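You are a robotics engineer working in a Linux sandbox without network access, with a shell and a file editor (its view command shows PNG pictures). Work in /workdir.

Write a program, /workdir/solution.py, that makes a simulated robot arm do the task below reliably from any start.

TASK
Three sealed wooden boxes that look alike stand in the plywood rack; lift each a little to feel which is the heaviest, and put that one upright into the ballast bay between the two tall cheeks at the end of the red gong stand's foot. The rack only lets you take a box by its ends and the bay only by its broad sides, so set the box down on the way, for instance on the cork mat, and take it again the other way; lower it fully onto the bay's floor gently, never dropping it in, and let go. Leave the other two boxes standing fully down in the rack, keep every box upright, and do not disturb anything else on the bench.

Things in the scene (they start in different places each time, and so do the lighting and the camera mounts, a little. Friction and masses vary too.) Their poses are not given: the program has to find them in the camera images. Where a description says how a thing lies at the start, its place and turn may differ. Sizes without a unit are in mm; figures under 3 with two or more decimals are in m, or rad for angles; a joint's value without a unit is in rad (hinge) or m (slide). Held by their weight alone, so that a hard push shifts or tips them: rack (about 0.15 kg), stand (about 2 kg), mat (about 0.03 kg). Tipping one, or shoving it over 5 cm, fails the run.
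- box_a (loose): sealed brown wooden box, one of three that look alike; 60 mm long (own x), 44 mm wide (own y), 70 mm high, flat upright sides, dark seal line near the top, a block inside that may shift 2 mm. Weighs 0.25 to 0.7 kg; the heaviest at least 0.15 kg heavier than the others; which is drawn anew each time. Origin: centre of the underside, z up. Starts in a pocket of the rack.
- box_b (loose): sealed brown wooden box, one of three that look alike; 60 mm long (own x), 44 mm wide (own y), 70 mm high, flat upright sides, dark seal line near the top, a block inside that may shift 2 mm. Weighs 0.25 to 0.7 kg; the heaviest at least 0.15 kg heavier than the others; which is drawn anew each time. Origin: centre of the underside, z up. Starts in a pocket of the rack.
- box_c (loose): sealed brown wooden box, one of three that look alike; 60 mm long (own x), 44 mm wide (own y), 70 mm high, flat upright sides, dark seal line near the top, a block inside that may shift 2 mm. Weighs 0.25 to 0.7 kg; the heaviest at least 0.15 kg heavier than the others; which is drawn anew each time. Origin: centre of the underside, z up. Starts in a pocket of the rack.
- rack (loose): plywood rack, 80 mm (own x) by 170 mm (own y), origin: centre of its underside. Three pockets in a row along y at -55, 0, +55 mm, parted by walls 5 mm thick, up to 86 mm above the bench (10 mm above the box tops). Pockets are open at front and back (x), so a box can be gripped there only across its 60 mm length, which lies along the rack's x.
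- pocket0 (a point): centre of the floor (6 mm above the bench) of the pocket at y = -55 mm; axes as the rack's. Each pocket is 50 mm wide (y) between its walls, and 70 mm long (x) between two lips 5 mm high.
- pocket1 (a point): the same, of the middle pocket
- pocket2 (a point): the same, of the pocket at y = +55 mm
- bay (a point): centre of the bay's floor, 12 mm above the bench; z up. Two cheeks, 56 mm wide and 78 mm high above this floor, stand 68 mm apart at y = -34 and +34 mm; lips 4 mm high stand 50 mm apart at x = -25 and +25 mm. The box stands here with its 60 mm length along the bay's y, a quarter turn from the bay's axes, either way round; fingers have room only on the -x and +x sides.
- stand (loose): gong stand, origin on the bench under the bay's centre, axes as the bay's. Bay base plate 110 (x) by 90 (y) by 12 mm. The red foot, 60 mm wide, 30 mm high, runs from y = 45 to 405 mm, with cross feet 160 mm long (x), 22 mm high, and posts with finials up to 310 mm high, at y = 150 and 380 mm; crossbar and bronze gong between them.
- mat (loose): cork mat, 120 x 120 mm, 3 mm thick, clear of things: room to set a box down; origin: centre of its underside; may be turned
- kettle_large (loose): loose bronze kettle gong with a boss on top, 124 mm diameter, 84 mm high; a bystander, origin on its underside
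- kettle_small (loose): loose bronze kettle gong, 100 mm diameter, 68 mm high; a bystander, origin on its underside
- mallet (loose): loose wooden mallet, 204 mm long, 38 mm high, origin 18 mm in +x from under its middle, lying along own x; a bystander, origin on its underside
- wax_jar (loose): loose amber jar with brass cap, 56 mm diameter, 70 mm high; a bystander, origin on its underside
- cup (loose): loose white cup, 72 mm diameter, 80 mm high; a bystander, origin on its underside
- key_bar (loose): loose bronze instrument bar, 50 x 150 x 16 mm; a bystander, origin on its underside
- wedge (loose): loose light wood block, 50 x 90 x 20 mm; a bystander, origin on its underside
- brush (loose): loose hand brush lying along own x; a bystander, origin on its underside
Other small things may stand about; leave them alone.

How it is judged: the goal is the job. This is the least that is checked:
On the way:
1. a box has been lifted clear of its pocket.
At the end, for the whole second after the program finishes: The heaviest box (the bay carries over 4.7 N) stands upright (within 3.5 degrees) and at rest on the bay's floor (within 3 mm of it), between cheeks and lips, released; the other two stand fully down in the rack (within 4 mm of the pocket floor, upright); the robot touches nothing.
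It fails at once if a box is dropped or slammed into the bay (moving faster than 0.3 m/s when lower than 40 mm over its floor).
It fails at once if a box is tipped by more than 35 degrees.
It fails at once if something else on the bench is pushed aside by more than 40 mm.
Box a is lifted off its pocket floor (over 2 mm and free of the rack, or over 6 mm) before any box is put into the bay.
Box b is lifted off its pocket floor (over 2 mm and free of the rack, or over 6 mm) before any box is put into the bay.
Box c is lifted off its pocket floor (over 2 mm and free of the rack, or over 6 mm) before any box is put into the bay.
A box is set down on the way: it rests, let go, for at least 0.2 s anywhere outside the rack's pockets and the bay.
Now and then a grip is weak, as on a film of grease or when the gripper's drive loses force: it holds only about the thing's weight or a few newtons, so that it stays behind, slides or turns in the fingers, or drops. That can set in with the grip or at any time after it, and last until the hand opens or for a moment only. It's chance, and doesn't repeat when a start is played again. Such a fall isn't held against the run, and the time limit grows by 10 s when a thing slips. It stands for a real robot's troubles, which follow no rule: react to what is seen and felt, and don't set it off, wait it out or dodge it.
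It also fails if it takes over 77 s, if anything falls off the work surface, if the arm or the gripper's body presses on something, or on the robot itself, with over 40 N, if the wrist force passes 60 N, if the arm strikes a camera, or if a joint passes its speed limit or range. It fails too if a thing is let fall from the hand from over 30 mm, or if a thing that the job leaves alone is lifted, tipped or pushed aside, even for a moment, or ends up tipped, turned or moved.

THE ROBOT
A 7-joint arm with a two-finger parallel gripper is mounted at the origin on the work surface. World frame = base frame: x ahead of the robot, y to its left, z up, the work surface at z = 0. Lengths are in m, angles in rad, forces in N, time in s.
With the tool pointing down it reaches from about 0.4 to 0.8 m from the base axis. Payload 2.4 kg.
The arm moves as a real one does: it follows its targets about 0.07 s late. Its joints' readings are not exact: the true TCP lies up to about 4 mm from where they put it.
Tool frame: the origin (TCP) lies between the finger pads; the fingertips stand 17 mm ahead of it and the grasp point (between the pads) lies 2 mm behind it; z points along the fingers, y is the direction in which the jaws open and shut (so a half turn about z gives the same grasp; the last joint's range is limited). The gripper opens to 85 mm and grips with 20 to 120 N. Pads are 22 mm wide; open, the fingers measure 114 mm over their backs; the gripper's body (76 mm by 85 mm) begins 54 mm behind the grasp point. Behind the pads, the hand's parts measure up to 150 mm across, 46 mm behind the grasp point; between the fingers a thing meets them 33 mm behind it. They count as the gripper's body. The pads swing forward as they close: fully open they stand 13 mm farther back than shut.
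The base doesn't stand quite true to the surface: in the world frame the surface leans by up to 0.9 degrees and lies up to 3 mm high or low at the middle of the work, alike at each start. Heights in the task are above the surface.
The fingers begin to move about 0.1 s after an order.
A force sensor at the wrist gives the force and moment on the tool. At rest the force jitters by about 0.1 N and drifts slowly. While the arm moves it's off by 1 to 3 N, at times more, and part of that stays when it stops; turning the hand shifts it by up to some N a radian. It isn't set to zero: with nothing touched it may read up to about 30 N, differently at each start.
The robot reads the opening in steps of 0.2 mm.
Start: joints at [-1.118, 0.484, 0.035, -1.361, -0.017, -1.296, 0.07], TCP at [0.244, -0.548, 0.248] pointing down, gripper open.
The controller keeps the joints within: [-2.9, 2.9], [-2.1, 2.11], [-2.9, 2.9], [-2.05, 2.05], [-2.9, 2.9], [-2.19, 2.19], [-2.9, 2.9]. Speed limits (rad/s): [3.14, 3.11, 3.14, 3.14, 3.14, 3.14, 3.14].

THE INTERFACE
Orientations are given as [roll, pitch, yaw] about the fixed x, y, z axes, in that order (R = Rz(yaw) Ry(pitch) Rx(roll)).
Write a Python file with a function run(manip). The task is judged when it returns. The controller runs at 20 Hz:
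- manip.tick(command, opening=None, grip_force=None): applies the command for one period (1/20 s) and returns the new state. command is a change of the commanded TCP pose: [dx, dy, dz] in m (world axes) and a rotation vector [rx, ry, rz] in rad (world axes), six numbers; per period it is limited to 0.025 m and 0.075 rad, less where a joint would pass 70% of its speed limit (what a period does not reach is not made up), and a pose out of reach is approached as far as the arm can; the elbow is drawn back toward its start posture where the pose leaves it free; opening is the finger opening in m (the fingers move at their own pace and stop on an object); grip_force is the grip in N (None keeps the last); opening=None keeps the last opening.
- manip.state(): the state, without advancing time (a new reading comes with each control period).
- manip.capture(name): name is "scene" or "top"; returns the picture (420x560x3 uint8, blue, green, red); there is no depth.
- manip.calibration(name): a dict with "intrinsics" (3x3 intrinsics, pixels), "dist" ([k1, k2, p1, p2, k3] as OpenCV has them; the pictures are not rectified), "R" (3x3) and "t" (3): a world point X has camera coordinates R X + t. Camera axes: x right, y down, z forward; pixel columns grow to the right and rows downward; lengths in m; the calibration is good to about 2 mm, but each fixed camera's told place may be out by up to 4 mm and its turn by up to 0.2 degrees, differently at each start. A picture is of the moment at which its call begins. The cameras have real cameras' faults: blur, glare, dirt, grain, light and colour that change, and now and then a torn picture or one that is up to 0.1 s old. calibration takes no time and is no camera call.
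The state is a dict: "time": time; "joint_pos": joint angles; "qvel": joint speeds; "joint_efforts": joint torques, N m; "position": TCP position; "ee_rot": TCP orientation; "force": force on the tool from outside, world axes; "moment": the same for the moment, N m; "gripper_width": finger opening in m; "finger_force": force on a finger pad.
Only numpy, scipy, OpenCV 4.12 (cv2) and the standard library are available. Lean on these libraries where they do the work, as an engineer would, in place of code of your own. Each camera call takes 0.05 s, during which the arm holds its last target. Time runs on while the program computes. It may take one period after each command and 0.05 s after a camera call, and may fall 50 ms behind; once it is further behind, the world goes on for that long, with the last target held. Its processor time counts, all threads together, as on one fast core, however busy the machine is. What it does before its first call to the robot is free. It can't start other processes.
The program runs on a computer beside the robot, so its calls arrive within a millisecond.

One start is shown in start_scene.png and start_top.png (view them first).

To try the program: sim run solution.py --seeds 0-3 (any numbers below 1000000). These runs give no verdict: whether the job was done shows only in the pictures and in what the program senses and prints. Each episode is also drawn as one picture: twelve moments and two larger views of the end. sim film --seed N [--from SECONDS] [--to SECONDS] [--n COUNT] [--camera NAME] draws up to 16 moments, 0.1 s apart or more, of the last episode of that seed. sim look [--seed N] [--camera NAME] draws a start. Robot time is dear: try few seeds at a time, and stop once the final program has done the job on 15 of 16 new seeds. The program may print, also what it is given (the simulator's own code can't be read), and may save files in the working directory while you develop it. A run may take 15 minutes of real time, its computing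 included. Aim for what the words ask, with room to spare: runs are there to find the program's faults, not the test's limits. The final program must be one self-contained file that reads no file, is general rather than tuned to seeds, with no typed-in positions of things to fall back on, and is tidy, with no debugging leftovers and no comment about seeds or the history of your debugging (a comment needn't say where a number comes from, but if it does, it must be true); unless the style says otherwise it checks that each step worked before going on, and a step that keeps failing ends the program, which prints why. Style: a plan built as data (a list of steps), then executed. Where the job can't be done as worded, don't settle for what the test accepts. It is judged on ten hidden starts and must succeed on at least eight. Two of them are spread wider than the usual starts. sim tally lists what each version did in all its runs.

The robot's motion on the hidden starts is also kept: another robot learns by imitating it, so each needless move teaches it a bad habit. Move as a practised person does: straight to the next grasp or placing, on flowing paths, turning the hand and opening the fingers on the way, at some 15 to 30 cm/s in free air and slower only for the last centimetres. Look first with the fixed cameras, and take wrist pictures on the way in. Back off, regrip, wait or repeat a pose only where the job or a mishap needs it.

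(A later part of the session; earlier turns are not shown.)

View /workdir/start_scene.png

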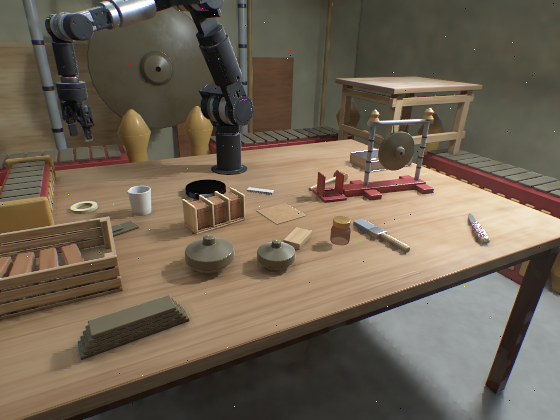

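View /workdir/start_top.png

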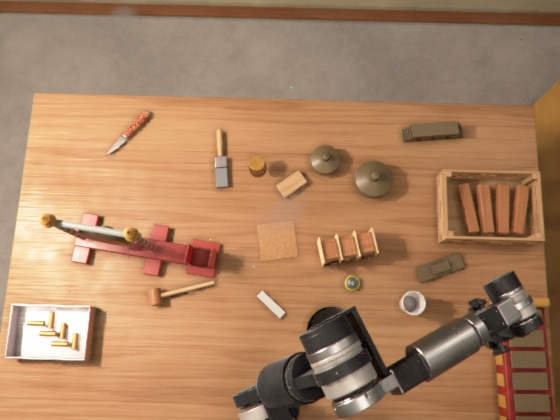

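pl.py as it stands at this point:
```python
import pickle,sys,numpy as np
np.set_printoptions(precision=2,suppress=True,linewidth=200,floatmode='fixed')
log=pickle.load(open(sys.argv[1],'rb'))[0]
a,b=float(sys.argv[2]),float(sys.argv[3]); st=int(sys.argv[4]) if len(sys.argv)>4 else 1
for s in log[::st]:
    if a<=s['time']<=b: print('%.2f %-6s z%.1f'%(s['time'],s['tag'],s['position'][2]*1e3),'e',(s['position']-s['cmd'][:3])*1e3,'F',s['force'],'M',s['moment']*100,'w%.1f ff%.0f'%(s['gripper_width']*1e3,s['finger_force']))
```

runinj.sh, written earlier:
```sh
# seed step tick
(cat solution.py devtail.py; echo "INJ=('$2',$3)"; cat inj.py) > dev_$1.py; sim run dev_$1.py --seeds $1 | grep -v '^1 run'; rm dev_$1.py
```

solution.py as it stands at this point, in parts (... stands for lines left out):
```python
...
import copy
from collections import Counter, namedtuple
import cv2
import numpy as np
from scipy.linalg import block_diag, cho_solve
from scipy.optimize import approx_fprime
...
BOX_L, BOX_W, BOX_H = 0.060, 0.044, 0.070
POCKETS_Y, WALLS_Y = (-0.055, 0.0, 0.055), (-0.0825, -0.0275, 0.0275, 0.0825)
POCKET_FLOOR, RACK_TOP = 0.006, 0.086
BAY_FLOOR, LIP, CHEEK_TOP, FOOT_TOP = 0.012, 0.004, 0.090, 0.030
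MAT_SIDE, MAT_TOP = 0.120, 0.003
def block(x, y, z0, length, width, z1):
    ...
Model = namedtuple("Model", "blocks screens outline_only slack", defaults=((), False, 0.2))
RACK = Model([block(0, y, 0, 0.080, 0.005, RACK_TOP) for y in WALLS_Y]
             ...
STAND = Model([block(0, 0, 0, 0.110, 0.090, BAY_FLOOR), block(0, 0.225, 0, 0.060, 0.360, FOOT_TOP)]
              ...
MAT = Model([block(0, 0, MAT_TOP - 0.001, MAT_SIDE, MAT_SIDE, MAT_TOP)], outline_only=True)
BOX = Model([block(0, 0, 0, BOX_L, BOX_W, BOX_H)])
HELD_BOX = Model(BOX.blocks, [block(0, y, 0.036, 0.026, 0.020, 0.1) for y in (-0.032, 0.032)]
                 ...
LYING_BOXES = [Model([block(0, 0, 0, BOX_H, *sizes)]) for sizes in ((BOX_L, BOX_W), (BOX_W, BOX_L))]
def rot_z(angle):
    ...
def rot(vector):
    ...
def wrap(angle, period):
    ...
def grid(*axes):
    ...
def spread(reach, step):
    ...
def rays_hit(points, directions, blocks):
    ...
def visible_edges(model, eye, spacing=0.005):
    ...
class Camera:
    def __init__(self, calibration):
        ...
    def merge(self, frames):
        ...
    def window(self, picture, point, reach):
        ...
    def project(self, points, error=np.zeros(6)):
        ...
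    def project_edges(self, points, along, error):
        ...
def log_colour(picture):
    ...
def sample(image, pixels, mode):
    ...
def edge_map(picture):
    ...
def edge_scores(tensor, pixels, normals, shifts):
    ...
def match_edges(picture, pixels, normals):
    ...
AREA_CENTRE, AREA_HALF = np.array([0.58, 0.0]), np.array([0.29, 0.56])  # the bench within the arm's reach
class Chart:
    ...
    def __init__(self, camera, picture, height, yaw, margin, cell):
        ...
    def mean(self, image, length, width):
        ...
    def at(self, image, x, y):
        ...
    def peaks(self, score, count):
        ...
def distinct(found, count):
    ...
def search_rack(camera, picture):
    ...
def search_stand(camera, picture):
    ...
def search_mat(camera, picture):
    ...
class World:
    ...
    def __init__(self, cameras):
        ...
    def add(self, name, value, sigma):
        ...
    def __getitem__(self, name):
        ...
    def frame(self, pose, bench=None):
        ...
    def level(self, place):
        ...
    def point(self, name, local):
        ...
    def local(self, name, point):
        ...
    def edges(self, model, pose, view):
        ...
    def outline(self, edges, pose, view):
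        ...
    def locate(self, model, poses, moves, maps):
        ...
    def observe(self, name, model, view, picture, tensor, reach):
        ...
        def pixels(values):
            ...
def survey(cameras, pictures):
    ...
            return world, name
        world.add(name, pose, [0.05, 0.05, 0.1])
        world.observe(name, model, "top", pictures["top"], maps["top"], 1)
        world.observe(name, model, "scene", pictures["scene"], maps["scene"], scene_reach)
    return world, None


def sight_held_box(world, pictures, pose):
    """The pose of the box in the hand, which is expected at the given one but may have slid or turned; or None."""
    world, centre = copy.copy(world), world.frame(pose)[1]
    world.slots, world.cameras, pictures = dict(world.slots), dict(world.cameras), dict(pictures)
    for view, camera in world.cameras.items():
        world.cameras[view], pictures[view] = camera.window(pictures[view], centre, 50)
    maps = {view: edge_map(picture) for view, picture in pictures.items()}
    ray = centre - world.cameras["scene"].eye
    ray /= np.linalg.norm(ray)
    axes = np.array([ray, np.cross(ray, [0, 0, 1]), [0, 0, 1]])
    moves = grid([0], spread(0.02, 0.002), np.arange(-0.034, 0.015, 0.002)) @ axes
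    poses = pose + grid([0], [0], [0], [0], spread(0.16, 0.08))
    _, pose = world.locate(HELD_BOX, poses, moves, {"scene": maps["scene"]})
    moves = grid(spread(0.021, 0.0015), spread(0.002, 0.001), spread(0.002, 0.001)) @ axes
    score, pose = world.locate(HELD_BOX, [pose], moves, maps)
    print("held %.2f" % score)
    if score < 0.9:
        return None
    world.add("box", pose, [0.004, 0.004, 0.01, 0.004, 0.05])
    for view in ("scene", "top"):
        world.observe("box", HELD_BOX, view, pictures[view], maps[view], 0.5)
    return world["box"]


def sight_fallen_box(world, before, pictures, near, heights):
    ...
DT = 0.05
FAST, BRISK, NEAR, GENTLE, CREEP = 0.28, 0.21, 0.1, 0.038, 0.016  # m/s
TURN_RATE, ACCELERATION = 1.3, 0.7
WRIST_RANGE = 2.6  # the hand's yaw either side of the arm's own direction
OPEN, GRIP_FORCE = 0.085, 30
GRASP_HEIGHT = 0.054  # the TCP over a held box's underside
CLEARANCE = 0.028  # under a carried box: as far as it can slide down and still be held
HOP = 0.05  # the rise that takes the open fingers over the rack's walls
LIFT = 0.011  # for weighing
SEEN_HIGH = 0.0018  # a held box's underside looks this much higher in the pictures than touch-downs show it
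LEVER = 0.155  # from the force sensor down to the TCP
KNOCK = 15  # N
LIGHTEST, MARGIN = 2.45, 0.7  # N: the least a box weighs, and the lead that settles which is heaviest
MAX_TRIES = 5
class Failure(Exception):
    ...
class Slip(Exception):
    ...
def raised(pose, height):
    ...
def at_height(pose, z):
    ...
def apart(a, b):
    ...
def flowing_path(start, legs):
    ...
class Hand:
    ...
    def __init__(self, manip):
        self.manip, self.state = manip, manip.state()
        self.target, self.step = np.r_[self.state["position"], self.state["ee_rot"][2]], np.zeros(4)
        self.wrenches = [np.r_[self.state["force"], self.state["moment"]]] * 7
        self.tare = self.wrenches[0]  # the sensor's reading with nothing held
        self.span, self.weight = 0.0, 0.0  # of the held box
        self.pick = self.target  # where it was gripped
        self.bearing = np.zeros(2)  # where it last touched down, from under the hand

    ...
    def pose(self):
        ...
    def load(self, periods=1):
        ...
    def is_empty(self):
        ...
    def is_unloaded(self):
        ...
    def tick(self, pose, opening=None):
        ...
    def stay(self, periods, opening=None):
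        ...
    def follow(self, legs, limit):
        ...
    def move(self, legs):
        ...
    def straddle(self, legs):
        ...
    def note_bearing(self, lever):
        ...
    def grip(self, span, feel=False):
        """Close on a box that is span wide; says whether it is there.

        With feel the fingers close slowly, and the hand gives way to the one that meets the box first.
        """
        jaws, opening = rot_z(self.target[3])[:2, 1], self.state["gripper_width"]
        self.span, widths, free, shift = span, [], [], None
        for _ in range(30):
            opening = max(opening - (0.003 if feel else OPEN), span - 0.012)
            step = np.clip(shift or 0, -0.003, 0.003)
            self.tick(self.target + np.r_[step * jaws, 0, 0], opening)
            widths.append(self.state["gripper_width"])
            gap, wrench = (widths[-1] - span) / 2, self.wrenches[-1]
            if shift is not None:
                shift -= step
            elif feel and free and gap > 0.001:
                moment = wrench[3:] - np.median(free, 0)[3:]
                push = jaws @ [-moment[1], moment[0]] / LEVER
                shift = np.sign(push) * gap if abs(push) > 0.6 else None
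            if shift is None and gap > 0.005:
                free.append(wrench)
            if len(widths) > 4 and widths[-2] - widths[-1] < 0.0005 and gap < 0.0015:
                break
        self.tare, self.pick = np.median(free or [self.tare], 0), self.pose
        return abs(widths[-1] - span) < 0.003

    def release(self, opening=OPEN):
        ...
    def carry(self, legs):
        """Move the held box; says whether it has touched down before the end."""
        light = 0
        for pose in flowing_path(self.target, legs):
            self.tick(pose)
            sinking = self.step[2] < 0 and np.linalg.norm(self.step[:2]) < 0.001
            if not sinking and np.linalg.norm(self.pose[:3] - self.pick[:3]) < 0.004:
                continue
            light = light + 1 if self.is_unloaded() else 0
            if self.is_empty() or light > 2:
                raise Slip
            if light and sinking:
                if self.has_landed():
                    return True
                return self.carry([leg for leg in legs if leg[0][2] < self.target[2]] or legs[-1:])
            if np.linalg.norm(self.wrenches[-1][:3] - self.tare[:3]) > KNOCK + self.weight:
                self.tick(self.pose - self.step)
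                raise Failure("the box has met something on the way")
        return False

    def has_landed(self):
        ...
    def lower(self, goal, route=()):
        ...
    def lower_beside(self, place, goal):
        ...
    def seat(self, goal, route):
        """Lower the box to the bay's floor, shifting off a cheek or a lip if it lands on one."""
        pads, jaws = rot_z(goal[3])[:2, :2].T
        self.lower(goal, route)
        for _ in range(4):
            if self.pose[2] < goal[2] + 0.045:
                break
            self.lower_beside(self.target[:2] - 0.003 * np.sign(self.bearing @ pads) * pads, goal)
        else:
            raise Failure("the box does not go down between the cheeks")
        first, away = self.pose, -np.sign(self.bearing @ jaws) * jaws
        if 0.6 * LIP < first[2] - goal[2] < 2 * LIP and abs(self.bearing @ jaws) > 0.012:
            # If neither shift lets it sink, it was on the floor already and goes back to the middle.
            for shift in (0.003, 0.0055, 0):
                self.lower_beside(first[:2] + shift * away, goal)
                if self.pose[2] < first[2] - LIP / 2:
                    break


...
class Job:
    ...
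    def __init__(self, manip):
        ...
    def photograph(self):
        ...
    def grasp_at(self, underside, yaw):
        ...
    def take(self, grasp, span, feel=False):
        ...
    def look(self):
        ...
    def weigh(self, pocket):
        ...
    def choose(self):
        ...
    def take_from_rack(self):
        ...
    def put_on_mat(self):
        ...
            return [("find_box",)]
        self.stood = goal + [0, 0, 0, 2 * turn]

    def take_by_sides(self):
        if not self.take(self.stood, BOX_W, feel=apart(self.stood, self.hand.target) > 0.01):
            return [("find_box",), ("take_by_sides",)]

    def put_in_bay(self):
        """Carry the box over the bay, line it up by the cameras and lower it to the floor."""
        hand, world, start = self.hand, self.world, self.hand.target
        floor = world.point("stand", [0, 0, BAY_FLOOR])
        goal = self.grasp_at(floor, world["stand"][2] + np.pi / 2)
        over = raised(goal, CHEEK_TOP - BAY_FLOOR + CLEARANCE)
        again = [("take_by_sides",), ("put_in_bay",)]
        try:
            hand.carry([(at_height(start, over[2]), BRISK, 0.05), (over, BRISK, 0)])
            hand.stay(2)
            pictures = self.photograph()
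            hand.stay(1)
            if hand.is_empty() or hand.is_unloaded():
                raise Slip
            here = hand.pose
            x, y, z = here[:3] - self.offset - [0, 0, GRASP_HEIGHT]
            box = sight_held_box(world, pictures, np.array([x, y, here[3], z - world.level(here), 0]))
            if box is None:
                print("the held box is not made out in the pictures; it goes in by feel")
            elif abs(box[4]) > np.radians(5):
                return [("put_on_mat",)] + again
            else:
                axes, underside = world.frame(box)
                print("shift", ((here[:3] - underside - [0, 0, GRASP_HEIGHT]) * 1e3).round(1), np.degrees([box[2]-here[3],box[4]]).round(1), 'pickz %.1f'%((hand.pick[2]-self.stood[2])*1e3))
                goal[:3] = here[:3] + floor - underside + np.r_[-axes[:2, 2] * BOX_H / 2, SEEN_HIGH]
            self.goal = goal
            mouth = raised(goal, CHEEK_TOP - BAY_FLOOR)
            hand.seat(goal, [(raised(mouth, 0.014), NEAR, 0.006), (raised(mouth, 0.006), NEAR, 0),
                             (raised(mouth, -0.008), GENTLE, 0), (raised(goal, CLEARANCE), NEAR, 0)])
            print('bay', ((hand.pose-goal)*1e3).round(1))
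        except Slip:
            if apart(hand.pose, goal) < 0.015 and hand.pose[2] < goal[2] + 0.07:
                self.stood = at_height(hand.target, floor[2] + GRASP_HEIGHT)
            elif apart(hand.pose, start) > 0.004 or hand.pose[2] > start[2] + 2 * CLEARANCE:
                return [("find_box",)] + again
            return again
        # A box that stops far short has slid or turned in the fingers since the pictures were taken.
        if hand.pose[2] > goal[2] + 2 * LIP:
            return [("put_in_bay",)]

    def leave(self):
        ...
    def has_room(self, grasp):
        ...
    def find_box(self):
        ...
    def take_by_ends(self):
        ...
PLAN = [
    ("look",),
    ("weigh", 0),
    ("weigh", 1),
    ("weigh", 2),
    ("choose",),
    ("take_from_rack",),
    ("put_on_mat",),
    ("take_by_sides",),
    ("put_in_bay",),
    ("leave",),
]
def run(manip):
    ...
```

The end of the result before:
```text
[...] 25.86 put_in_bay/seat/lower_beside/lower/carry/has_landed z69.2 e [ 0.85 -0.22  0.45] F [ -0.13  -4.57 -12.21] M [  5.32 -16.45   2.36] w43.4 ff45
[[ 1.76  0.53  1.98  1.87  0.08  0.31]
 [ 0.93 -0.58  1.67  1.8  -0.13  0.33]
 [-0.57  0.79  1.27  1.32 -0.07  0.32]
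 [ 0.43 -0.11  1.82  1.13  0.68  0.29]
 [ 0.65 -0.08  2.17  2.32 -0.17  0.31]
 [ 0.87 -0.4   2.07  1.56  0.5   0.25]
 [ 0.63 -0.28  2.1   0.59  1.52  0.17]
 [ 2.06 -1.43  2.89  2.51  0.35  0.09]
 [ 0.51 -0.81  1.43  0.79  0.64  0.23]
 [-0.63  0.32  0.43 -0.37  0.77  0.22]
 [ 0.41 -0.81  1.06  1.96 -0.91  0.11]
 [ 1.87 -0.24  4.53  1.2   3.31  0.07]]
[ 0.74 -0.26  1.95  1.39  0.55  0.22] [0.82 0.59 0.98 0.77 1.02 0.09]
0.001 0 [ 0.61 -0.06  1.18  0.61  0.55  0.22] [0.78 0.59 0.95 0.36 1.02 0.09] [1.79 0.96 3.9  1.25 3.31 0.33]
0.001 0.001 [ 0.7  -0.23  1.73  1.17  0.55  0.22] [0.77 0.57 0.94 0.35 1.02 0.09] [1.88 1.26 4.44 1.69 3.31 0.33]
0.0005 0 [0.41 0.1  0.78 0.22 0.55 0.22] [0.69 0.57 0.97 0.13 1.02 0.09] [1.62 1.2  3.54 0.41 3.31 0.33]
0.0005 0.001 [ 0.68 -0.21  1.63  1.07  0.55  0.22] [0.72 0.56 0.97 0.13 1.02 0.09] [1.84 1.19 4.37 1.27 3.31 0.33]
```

```bash
cd /workdir; python3 - <<'E'
import re
s=open('solution.py').read()
def rep(a,b):
    global s
    assert a in s,a
    s=s.replace(a,b)
def between(a,b,new):
    global s
    i=s.index(a); j=s.index(b,i); s=s[:i]+new+s[j:]
rep('''def sight_held_box(world, pictures, pose):
    """The pose of the box in the hand, which is expected at the given one but may have slid or turned; or None."""
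    world, centre = copy.copy(world), world.frame(pose)[1]
''','''def sight_held_box(world, pictures, expected, height_known):
    """The pose of the box in the hand, which may have slid down or turned from the expected one; or None."""
    world, centre = copy.copy(world), world.frame(expected)[1]
''')
rep("poses = pose + grid([0], [0], [0], [0], spread(0.16, 0.08))","poses = expected + grid([0], [0], [0], [0], spread(0.16, 0.08))")
rep('''    world.add("box", pose, [0.004, 0.004, 0.01, 0.004, 0.05])
''','''    height_known = height_known and abs(pose[3] - expected[3]) < 0.005
    if height_known:
        pose[[0, 1, 3]] += ray * (expected[3] - pose[3]) / ray[2]
    world.add("box", pose, [0.004, 0.004, 0.01, 0.0005 if height_known else 0.004, 0.05])
''')
rep('world.observe("box", HELD_BOX, view, pictures[view], maps[view], 0.5)','world.observe("box", HELD_BOX, view, pictures[view], maps[view], 0.5)')
s=re.sub(r'SEEN_HIGH = .*\n','',s)
between('    def put_in_bay','    def leave','''    def line_up(self):
        """The hand's place at which the held box will stand in the bay, or None if the box hangs askew."""
        hand, world = self.hand, self.world
        hand.stay(2)
        pictures = self.photograph()
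        hand.stay(1)
        if hand.is_empty() or hand.is_unloaded():
            raise Slip
        here, from_mat = hand.pose, apart(hand.pick, world["mat"]) < 0.03
        support = world.level(hand.pick) + MAT_TOP if from_mat else hand.pick[2] - GRASP_HEIGHT
        expected = np.r_[(here[:3] - self.offset)[:2], here[3], support + here[2] - hand.pick[2] - world.level(here), 0]
        box = sight_held_box(world, pictures, expected, from_mat and not hand.has_slid)
        if box is None:
            print("the held box is not made out in the pictures; it goes in by feel")
            box = expected
        if abs(box[4]) > np.radians(5):
            return None
        axes, underside = world.frame(box)
        lean = np.r_[axes[:2, 2], 0] * BOX_H / 2
        return here[:3] + world.point("stand", [0, 0, BAY_FLOOR]) - underside - lean

    def put_in_bay(self):
        """Carry the box over the bay, line it up by the cameras and lower it to the floor."""
        hand, start, again = self.hand, self.hand.target, [("take_by_sides",), ("put_in_bay",)]
        bay = self.grasp_at(self.world.point("stand", [0, 0, BAY_FLOOR]), self.world["stand"][2] + np.pi / 2)
        over = raised(bay, CHEEK_TOP - BAY_FLOOR + CLEARANCE)
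        try:
            hand.carry([(at_height(start, over[2]), BRISK, 0.05), (over, BRISK, 0)])
            place = self.line_up()
            if place is None:
                return [("put_on_mat",)] + again
            goal = np.r_[place, bay[3]]
            mouth = raised(goal, CHEEK_TOP - BAY_FLOOR)
            hand.seat(goal, [(raised(mouth, 0.014), NEAR, 0.006), (raised(mouth, 0.006), NEAR, 0),
                             (raised(mouth, -0.008), GENTLE, 0), (raised(goal, CLEARANCE), NEAR, 0)])
        except Slip:
            if apart(hand.pose, bay) < 0.02 and hand.pose[2] < bay[2] + CHEEK_TOP - BAY_FLOOR:
                self.stood = at_height(hand.target, bay[2])
            elif apart(hand.pose, start) > 0.004 or hand.pose[2] > start[2] + 2 * CLEARANCE:
                return [("find_box",)] + again
            return again
        # A box that stops far short has slid or turned in the fingers since the pictures were taken.
        if hand.pose[2] > goal[2] + 2 * LIP:
            return [("put_in_bay",)]

''')
rep("if 0.6 * LIP < first[2] - goal[2] < 2 * LIP and abs(self.bearing @ jaws) > 0.012:","if 0.55 * LIP < first[2] - goal[2] < 2 * LIP and abs(self.bearing @ jaws) > 0.012 and not self.has_slid:")
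rep('''        self.pick = self.target  # where it was gripped
''','''        self.pick, self.squeeze = self.target, 0.0  # where it was gripped, and the force on the pads then
        self.has_slid = False  # since it was gripped
''')
rep('''        self.tare, self.pick = np.median(free or [self.tare], 0), self.pose
''','''        self.tare = np.median(free or [self.tare], 0)
        self.pick, self.squeeze, self.has_slid = self.pose, self.state["finger_force"], False
''')
rep('''            if light and sinking:
                if self.has_landed():''','''            # The force on the pads steps up or down when the box shifts between them.
            self.has_slid |= not light and abs(self.state["finger_force"] - self.squeeze) > 5
            if light and sinking:
                if self.has_landed():''')
s=re.sub(r' *print\("held.*\n','',s); s=re.sub(r' *print\("fallen.*\n','',s); s=re.sub(r" *if error.any\(\): print.*\n",'',s)
open('solution.py','w').write(s)
E
cat >> devtail.py <<'E'
_seat=Hand.seat; OFF=[0,0]
def _s2(self,goal,route):
    _J[-1].goal=goal; d=np.r_[OFF,0,0]; c=(goal-self.target)[:2]*1e3
    _seat(self,goal+d,[(l[0]+d,)+l[1:] for l in route]); print('  corr',c.round(1),'end-goal',((self.pose-goal)[:3]*1e3).round(1),'slid',self.has_slid)
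Hand.seat=_s2
_loc=World.locate; _SC=[]
def _l(s,m,*a): r=_loc(s,m,*a); (m is HELD_BOX and len(a[2])==2 or m is BOX or any(m is x for x in LYING_BOXES)) and print('  score %.2f'%r[0],r[1].round(3)); return r
World.locate=_l
E
r(){ (cat solution.py devtail.py; echo "$2") > dev_$1.py; sim run dev_$1.py --seeds $1 | grep -v '^1 run' > o_$1.txt; rm dev_$1.py; }
r 20 "OFF=[0.0055,0]" &
r 21 "OFF=[-0.005,0.007]" &
r 22 "_lk=Job.look
def _l2(s): _lk(s); s.pockets=[p+[-0.013,0,0,0] for p in s.pockets]
Job.look=_l2" &
bash runinj.sh 23 seat 28 > o_23.txt & wait; cat o_2?.txt
```

```text
seed 20: ran (24.12 s, 1.43 s of it while the program computed)
  peaks (forces smoothed over 0.04 s; joint_speed as a share of its limit): {'wrist_N': 21.7, 'joint_speed': 0.37}
  printed:
    weights along the rack (N): [3.36, 3.89, 6.76]
      score 1.13 [0.509 0.199 1.555 0.117 0.   ]
      corr [ 1.2 -1.3] end-goal [ 2.9 -0.7  0.6] slid False
    the heaviest box stands in the bay
    logs/218160912.pkl
seed 20 drawn, picture: /workdir/pics/film_82_20.png
seed 21: ran (30.04 s, 1.29 s of it while the program computed)
  peaks (forces smoothed over 0.04 s; joint_speed as a share of its limit): {'wrist_N': 15.4, 'joint_speed': 0.37}
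  printed:
    ('weigh', 1) has not worked out at 9.3 s; next: [('weigh', 1)]
    weights along the rack (N): [5.96, 3.1, 3.57]
      score 1.07 [0.56  0.085 1.669 0.119 0.   ]
      corr [ 3.  -8.9] end-goal [-4.6  3.7 -0.1] slid False
    the heaviest box stands in the bay
    logs/218179733.pkl
seed 21 drawn, picture: /workdir/pics/film_81_21.png
seed 22: ran (30.07 s, 1.72 s of it while the program computed)
  peaks (forces smoothed over 0.04 s; joint_speed as a share of its limit): {'wrist_N': 27.92, 'joint_speed': 0.37}
  printed:
    ('weigh', 2) has not worked out at 12.8 s; next: [('weigh', 2)]
    weights along the rack (N): [5.99, 3.25, 3.7]
      score 1.18 [0.6   0.329 1.69  0.119 0.   ]
      corr [-11.2  -8.7] end-goal [-0.  -0.4 -0.4] slid False
    the heaviest box stands in the bay
    logs/218173342.pkl
seed 22 drawn, picture: /workdir/pics/film_84_22.png
seed 23: ran (27.11 s, 1.41 s of it while the program computed)
  peaks (forces smoothed over 0.04 s; joint_speed as a share of its limit): {'wrist_N': 17.66, 'joint_speed': 0.41}
  printed:
    weights along the rack (N): [3.91, 3.09, 5.97]
      score 1.15 [0.571 0.143 1.699 0.119 0.   ]
    INJECT [0.576 0.131 0.088 1.699] 21.2583
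      corr [ 1.9 -6.1] end-goal [ 0.4 -0.4 17.6] slid False
    ('put_in_bay',) has not worked out at 21.5 s; next: [('put_in_bay',)]
      score 1.09 [0.57  0.141 1.699 0.1   0.   ]
      corr [ 0.3 -3.2] end-goal [-0.  -0.3  1.1] slid False
    the heaviest box stands in the bay
    logs/218167163.pkl
seed 23 drawn, picture: /workdir/pics/film_83_23.png
```

```bash
cd /workdir; python3 pl.py logs/218179733.pkl 20 30 | grep seat | awk 'NR%2' | cut -c1-165; python3 pl.py logs/218173342.pkl 3.3 6 | awk 'NR%2'| cut -c1-150;  sim film --seed 21 --from 29.9 --n 1 --camera scene
```

View /workdir/pics/film_81_21.png

```text
24.14 put_in_bay/seat/lower/carry z171.6 e [ 0.00 -0.18  1.22] F [-7.68  7.54 -6.55] M [ -6.58 -22.26 -38.00] w43.6 ff31
24.24 put_in_bay/seat/lower/carry z169.7 e [1.52 0.57 5.93] F [-7.99  7.50 -5.51] M [ -9.62 -19.23 -38.90] w43.6 ff31
24.34 put_in_bay/seat/lower/carry z161.8 e [2.23 0.01 7.73] F [-7.59  7.72 -5.97] M [-13.44 -23.53 -40.06] w43.6 ff31
24.44 put_in_bay/seat/lower/carry z151.5 e [-0.26 -0.80  2.82] F [-8.19  6.78 -7.67] M [-14.51 -13.47 -39.40] w43.6 ff31
24.54 put_in_bay/seat/lower/carry z146.4 e [-0.39 -0.50  1.53] F [-8.22  7.17 -6.84] M [-11.78 -17.78 -40.04] w43.6 ff31
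24.64 put_in_bay/seat/lower/carry z143.9 e [ 0.48 -0.26  2.70] F [-10.35   5.60   8.64] M [  1.22  44.06 -35.27] w43.6 ff33
24.74 put_in_bay/seat/lower/carry/has_landed z143.6 e [ 0.44 -0.65  0.19] F [-7.97  6.18  2.64] M [ -4.18 -16.56 -38.56] w43.6 ff33
24.84 put_in_bay/seat/lower_beside/move/follow z143.8 e [-0.06 -0.34 -0.94] F [-7.58  7.24 -6.48] M [ -8.70 -23.25 -39.84] w43.6 ff32
24.94 put_in_bay/seat/lower_beside/move/follow z144.6 e [-0.78  0.58 -1.03] F [-8.31  7.30 -6.51] M [ -9.09 -16.54 -40.17] w43.6 ff32
25.04 put_in_bay/seat/lower_beside/move/follow z145.7 e [-0.21  0.85  0.04] F [-7.82  7.36 -6.46] M [-10.20 -21.31 -40.08] w43.6 ff32
25.14 put_in_bay/seat/lower_beside z145.9 e [-0.00 -0.26  0.27] F [-7.92  6.77 -6.61] M [-14.34 -19.62 -38.02] w43.6 ff32
25.24 put_in_bay/seat/lower_beside/lower/carry z145.8 e [-0.01 -0.65  1.11] F [-7.80  7.00 -6.37] M [-11.66 -21.47 -40.17] w43.6 ff32
25.34 put_in_bay/seat/lower_beside/lower/carry z144.4 e [-0.28 -0.47  2.51] F [-8.65  7.31 -6.62] M [-12.13 -15.65 -40.39] w43.6 ff32
25.44 put_in_bay/seat/lower_beside/lower/carry z141.4 e [ 0.78 -0.18  3.31] F [-7.83  6.83 -6.38] M [-11.05 -19.68 -36.79] w43.6 ff32
25.54 put_in_bay/seat/lower_beside/lower/carry z137.5 e [ 1.01 -0.14  3.16] F [-7.58  7.19 -6.11] M [-12.50 -17.92 -41.22] w43.6 ff32
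25.64 put_in_bay/seat/lower_beside/lower/carry z133.3 e [ 0.45 -0.24  2.70] F [-7.98  6.89 -6.51] M [-10.98 -16.92 -39.57] w43.6 ff32
25.74 put_in_bay/seat/lower_beside/lower/carry z129.4 e [ 0.27 -0.28  2.57] F [-8.02  7.00 -6.55] M [-11.93 -17.78 -39.07] w43.6 ff32
25.84 put_in_bay/seat/lower_beside/lower/carry z125.6 e [ 0.24 -0.29  2.58] F [-8.30  7.29 -6.63] M [-11.28 -19.20 -38.84] w43.6 ff32
25.94 put_in_bay/seat/lower_beside/lower/carry z121.8 e [ 0.20 -0.30  2.58] F [-8.25  7.68 -6.42] M [-11.97 -18.61 -40.26] w43.6 ff32
26.04 put_in_bay/seat/lower_beside/lower/carry z118.0 e [ 0.16 -0.31  2.56] F [-8.34  7.25 -6.38] M [-12.22 -18.36 -38.04] w43.6 ff32
26.14 put_in_bay/seat/lower_beside/lower/carry z114.3 e [ 0.14 -0.32  2.54] F [-8.27  7.01 -6.28] M [-12.02 -18.69 -39.60] w43.6 ff32
26.24 put_in_bay/seat/lower_beside/lower/carry z110.5 e [ 0.14 -0.32  2.53] F [-7.93  6.88 -6.48] M [-12.40 -17.41 -39.92] w43.6 ff32
26.34 put_in_bay/seat/lower_beside/lower/carry z106.7 e [ 0.13 -0.32  2.53] F [-8.26  7.11 -6.33] M [-12.36 -18.48 -39.42] w43.6 ff32
26.44 put_in_bay/seat/lower_beside/lower/carry z102.9 e [ 0.12 -0.32  2.53] F [-8.06  6.81 -6.48] M [-10.44 -18.39 -39.89] w43.6 ff32
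26.54 put_in_bay/seat/lower_beside/lower/carry z99.1 e [ 0.12 -0.32  2.53] F [-7.95  7.13 -6.43] M [-12.04 -18.55 -40.04] w43.6 ff32
26.64 put_in_bay/seat/lower_beside/lower/carry z95.4 e [ 0.12 -0.32  2.53] F [-8.16  6.84 -6.67] M [-12.28 -19.29 -37.39] w43.6 ff32
26.74 put_in_bay/seat/lower_beside/lower/carry z91.6 e [ 0.12 -0.33  2.53] F [-7.99  6.97 -6.78] M [-10.91 -19.32 -38.24] w43.6 ff32
26.84 put_in_bay/seat/lower_beside/lower/carry z87.8 e [ 0.12 -0.33  2.52] F [-8.35  7.50 -6.34] M [-12.01 -20.79 -38.77] w43.6 ff32
26.94 put_in_bay/seat/lower_beside/lower/carry z84.1 e [ 0.12 -0.32  2.52] F [-8.36  7.20 -6.49] M [-12.20 -18.99 -38.67] w43.6 ff32
27.04 put_in_bay/seat/lower_beside/lower/carry z80.3 e [ 0.12 -0.32  2.52] F [-8.16  6.98 -6.60] M [-10.97 -19.24 -39.80] w43.6 ff32
27.14 put_in_bay/seat/lower_beside/lower/carry z76.5 e [ 0.12 -0.32  2.52] F [-8.33  7.02 -6.15] M [-11.70 -18.27 -39.34] w43.6 ff32
27.24 put_in_bay/seat/lower_beside/lower/carry z72.7 e [ 0.12 -0.33  2.43] F [-7.95  7.17 -6.38] M [-10.33 -19.07 -39.14] w43.6 ff32
27.34 put_in_bay/seat/lower_beside/lower/carry z69.3 e [ 0.01 -0.34  1.33] F [-8.09  6.78 -6.86] M [-11.21 -19.31 -40.78] w43.6 ff32
27.44 put_in_bay/seat/lower_beside/lower/carry z67.4 e [-0.03 -0.35  1.00] F [-8.09  6.99 -6.43] M [-11.71 -18.85 -40.01] w43.6 ff32
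27.54 put_in_bay/seat/lower_beside/lower/carry z66.1 e [ 0.10 -0.33  1.29] F [-8.31  6.93 -6.64] M [-11.41 -18.94 -39.75] w43.6 ff31
27.64 put_in_bay/seat/lower_beside/lower/carry/has_landed z65.9 e [ 0.13 -0.26  0.41] F [-9.15  8.40  9.58] M [-18.45  16.88 -45.47] w43.6 ff33
3.33 weigh/take/straddle/follow z174.8 e [-10.65 -12.91   6.47] F [ -4.78 -12.62 -22.89] M [ 16.13  78.20 -50.48] w85.5 ff0
3.42 weigh/take/straddle/follow z167.5 e [-10.52 -12.84   6.90] F [ -5.37 -13.30 -23.12] M [ 17.61  76.31 -49.24] w85.5 ff0
3.52 weigh/take/straddle/follow z158.4 e [ -8.61 -11.38  11.34] F [ -4.97 -12.86 -21.80] M [ 21.16  74.35 -47.94] w85.5 ff0
3.62 weigh/take/straddle/follow z143.0 e [-4.40 -6.94 15.36] F [ -4.42 -12.36 -21.72] M [ 26.19  71.04 -49.95] w85.5 ff0
3.73 weigh/take/straddle/follow z122.3 e [-0.73 -1.60 13.66] F [ -5.05 -12.86 -22.80] M [ 26.46  70.86 -47.29] w85.5 ff0
3.83 weigh/take/straddle/follow z104.1 e [0.59 1.54 8.53] F [ -5.66 -12.25 -23.58] M [ 23.27  72.03 -48.79] w85.5 ff0
3.92 weigh/take/straddle/follow z93.0 e [0.29 1.29 3.97] F [ -5.19 -12.36 -22.70] M [ 22.10  75.14 -47.22] w85.5 ff0
4.03 weigh/take/straddle/follow z88.3 e [ 0.09 -0.16  3.03] F [ -5.19 -12.89 -22.36] M [ 20.13  74.62 -46.66] w85.5 ff0
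4.12 weigh/take/straddle/follow z85.3 e [ 0.37 -1.02  3.74] F [ -5.34 -12.87 -22.19] M [ 20.79  72.51 -47.82] w85.5 ff0
4.22 weigh/take/straddle/follow z81.8 e [ 0.66 -1.29  4.01] F [ -6.83 -10.08   0.64] M [ 91.43  -0.36 -30.21] w85.5 ff11
4.33 weigh/take/straddle/follow z82.6 e [-0.63 -0.20 -1.21] F [ -5.34 -13.24 -22.40] M [ 18.57  74.76 -46.12] w85.5 ff0
4.42 weigh/take/straddle/follow z83.8 e [-3.05 -1.21  0.08] F [ -5.91 -12.97 -22.52] M [ 22.48  76.01 -46.52] w85.5 ff0
4.53 weigh/take/straddle/follow z84.2 e [-1.09 -0.93  1.35] F [ -5.09 -12.34 -22.13] M [ 22.84  71.93 -48.21] w85.5 ff0
4.62 weigh/take/straddle/follow z82.0 e [ 0.32 -0.09  2.88] F [ -5.47 -12.43 -22.47] M [ 21.37  74.84 -47.51] w85.5 ff0
4.72 weigh/take/straddle/follow z78.6 e [ 0.93 -0.60  3.09] F [ -5.06 -12.68 -22.19] M [ 20.17  74.65 -48.85] w85.5 ff0
4.83 weigh/take/straddle/follow z74.5 e [ 0.45 -0.60  2.73] F [ -5.51 -12.62 -22.22] M [ 20.17  75.08 -48.61] w85.5 ff0
4.92 weigh/take/straddle/follow z70.7 e [ 0.21 -0.48  2.53] F [ -5.24 -12.55 -22.43] M [ 23.49  73.27 -48.18] w85.5 ff0
5.03 weigh/take/straddle/follow z67.0 e [ 0.18 -0.43  2.51] F [ -5.15 -12.76 -21.93] M [ 20.55  74.31 -46.89] w85.5 ff0
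5.12 weigh/take/straddle/follow z63.3 e [ 0.16 -0.39  2.50] F [ -5.52 -12.72 -22.36] M [ 21.49  73.72 -49.43] w85.5 ff0
5.22 weigh/take/straddle/follow z59.7 e [ 0.09 -0.34  1.51] F [ -5.24 -12.76 -22.66] M [ 22.14  72.77 -46.99] w85.5 ff0
5.33 weigh/take/grip z58.0 e [-0.20 -0.18 -0.17] F [ -5.30 -12.92 -22.52] M [ 21.69  72.98 -48.05] w85.5 ff0
5.42 weigh/take/grip z58.1 e [-2.57 -0.35 -0.09] F [ -4.88 -13.11 -22.48] M [ 19.78  65.70 -47.59] w79.6 ff0
5.53 weigh/take/grip z58.4 e [-4.87 -0.43  0.19] F [ -5.68 -12.50 -22.41] M [ 23.25  77.72 -47.60] w73.6 ff0
5.62 weigh/take/grip z58.5 e [-1.14 -1.12  0.26] F [ -4.81 -12.92 -22.15] M [ 21.10  71.34 -47.46] w67.6 ff0
5.72 weigh/take/grip z58.2 e [-0.21 -0.81  0.01] F [ -6.91 -13.90 -21.73] M [  5.57 104.98 -46.20] w61.6 ff1
5.83 weigh/take/grip z58.4 e [-0.30 -0.78  0.18] F [ -6.15 -14.50 -14.77] M [ -8.90 104.56 -51.10] w59.6 ff35
5.92 weigh/move/follow z58.4 e [-0.31 -0.57 -2.88] F [ -4.80 -13.86 -28.57] M [ 12.71  66.67 -46.53] w59.6 ff34
picture: /workdir/pics/part_1_21.png
```

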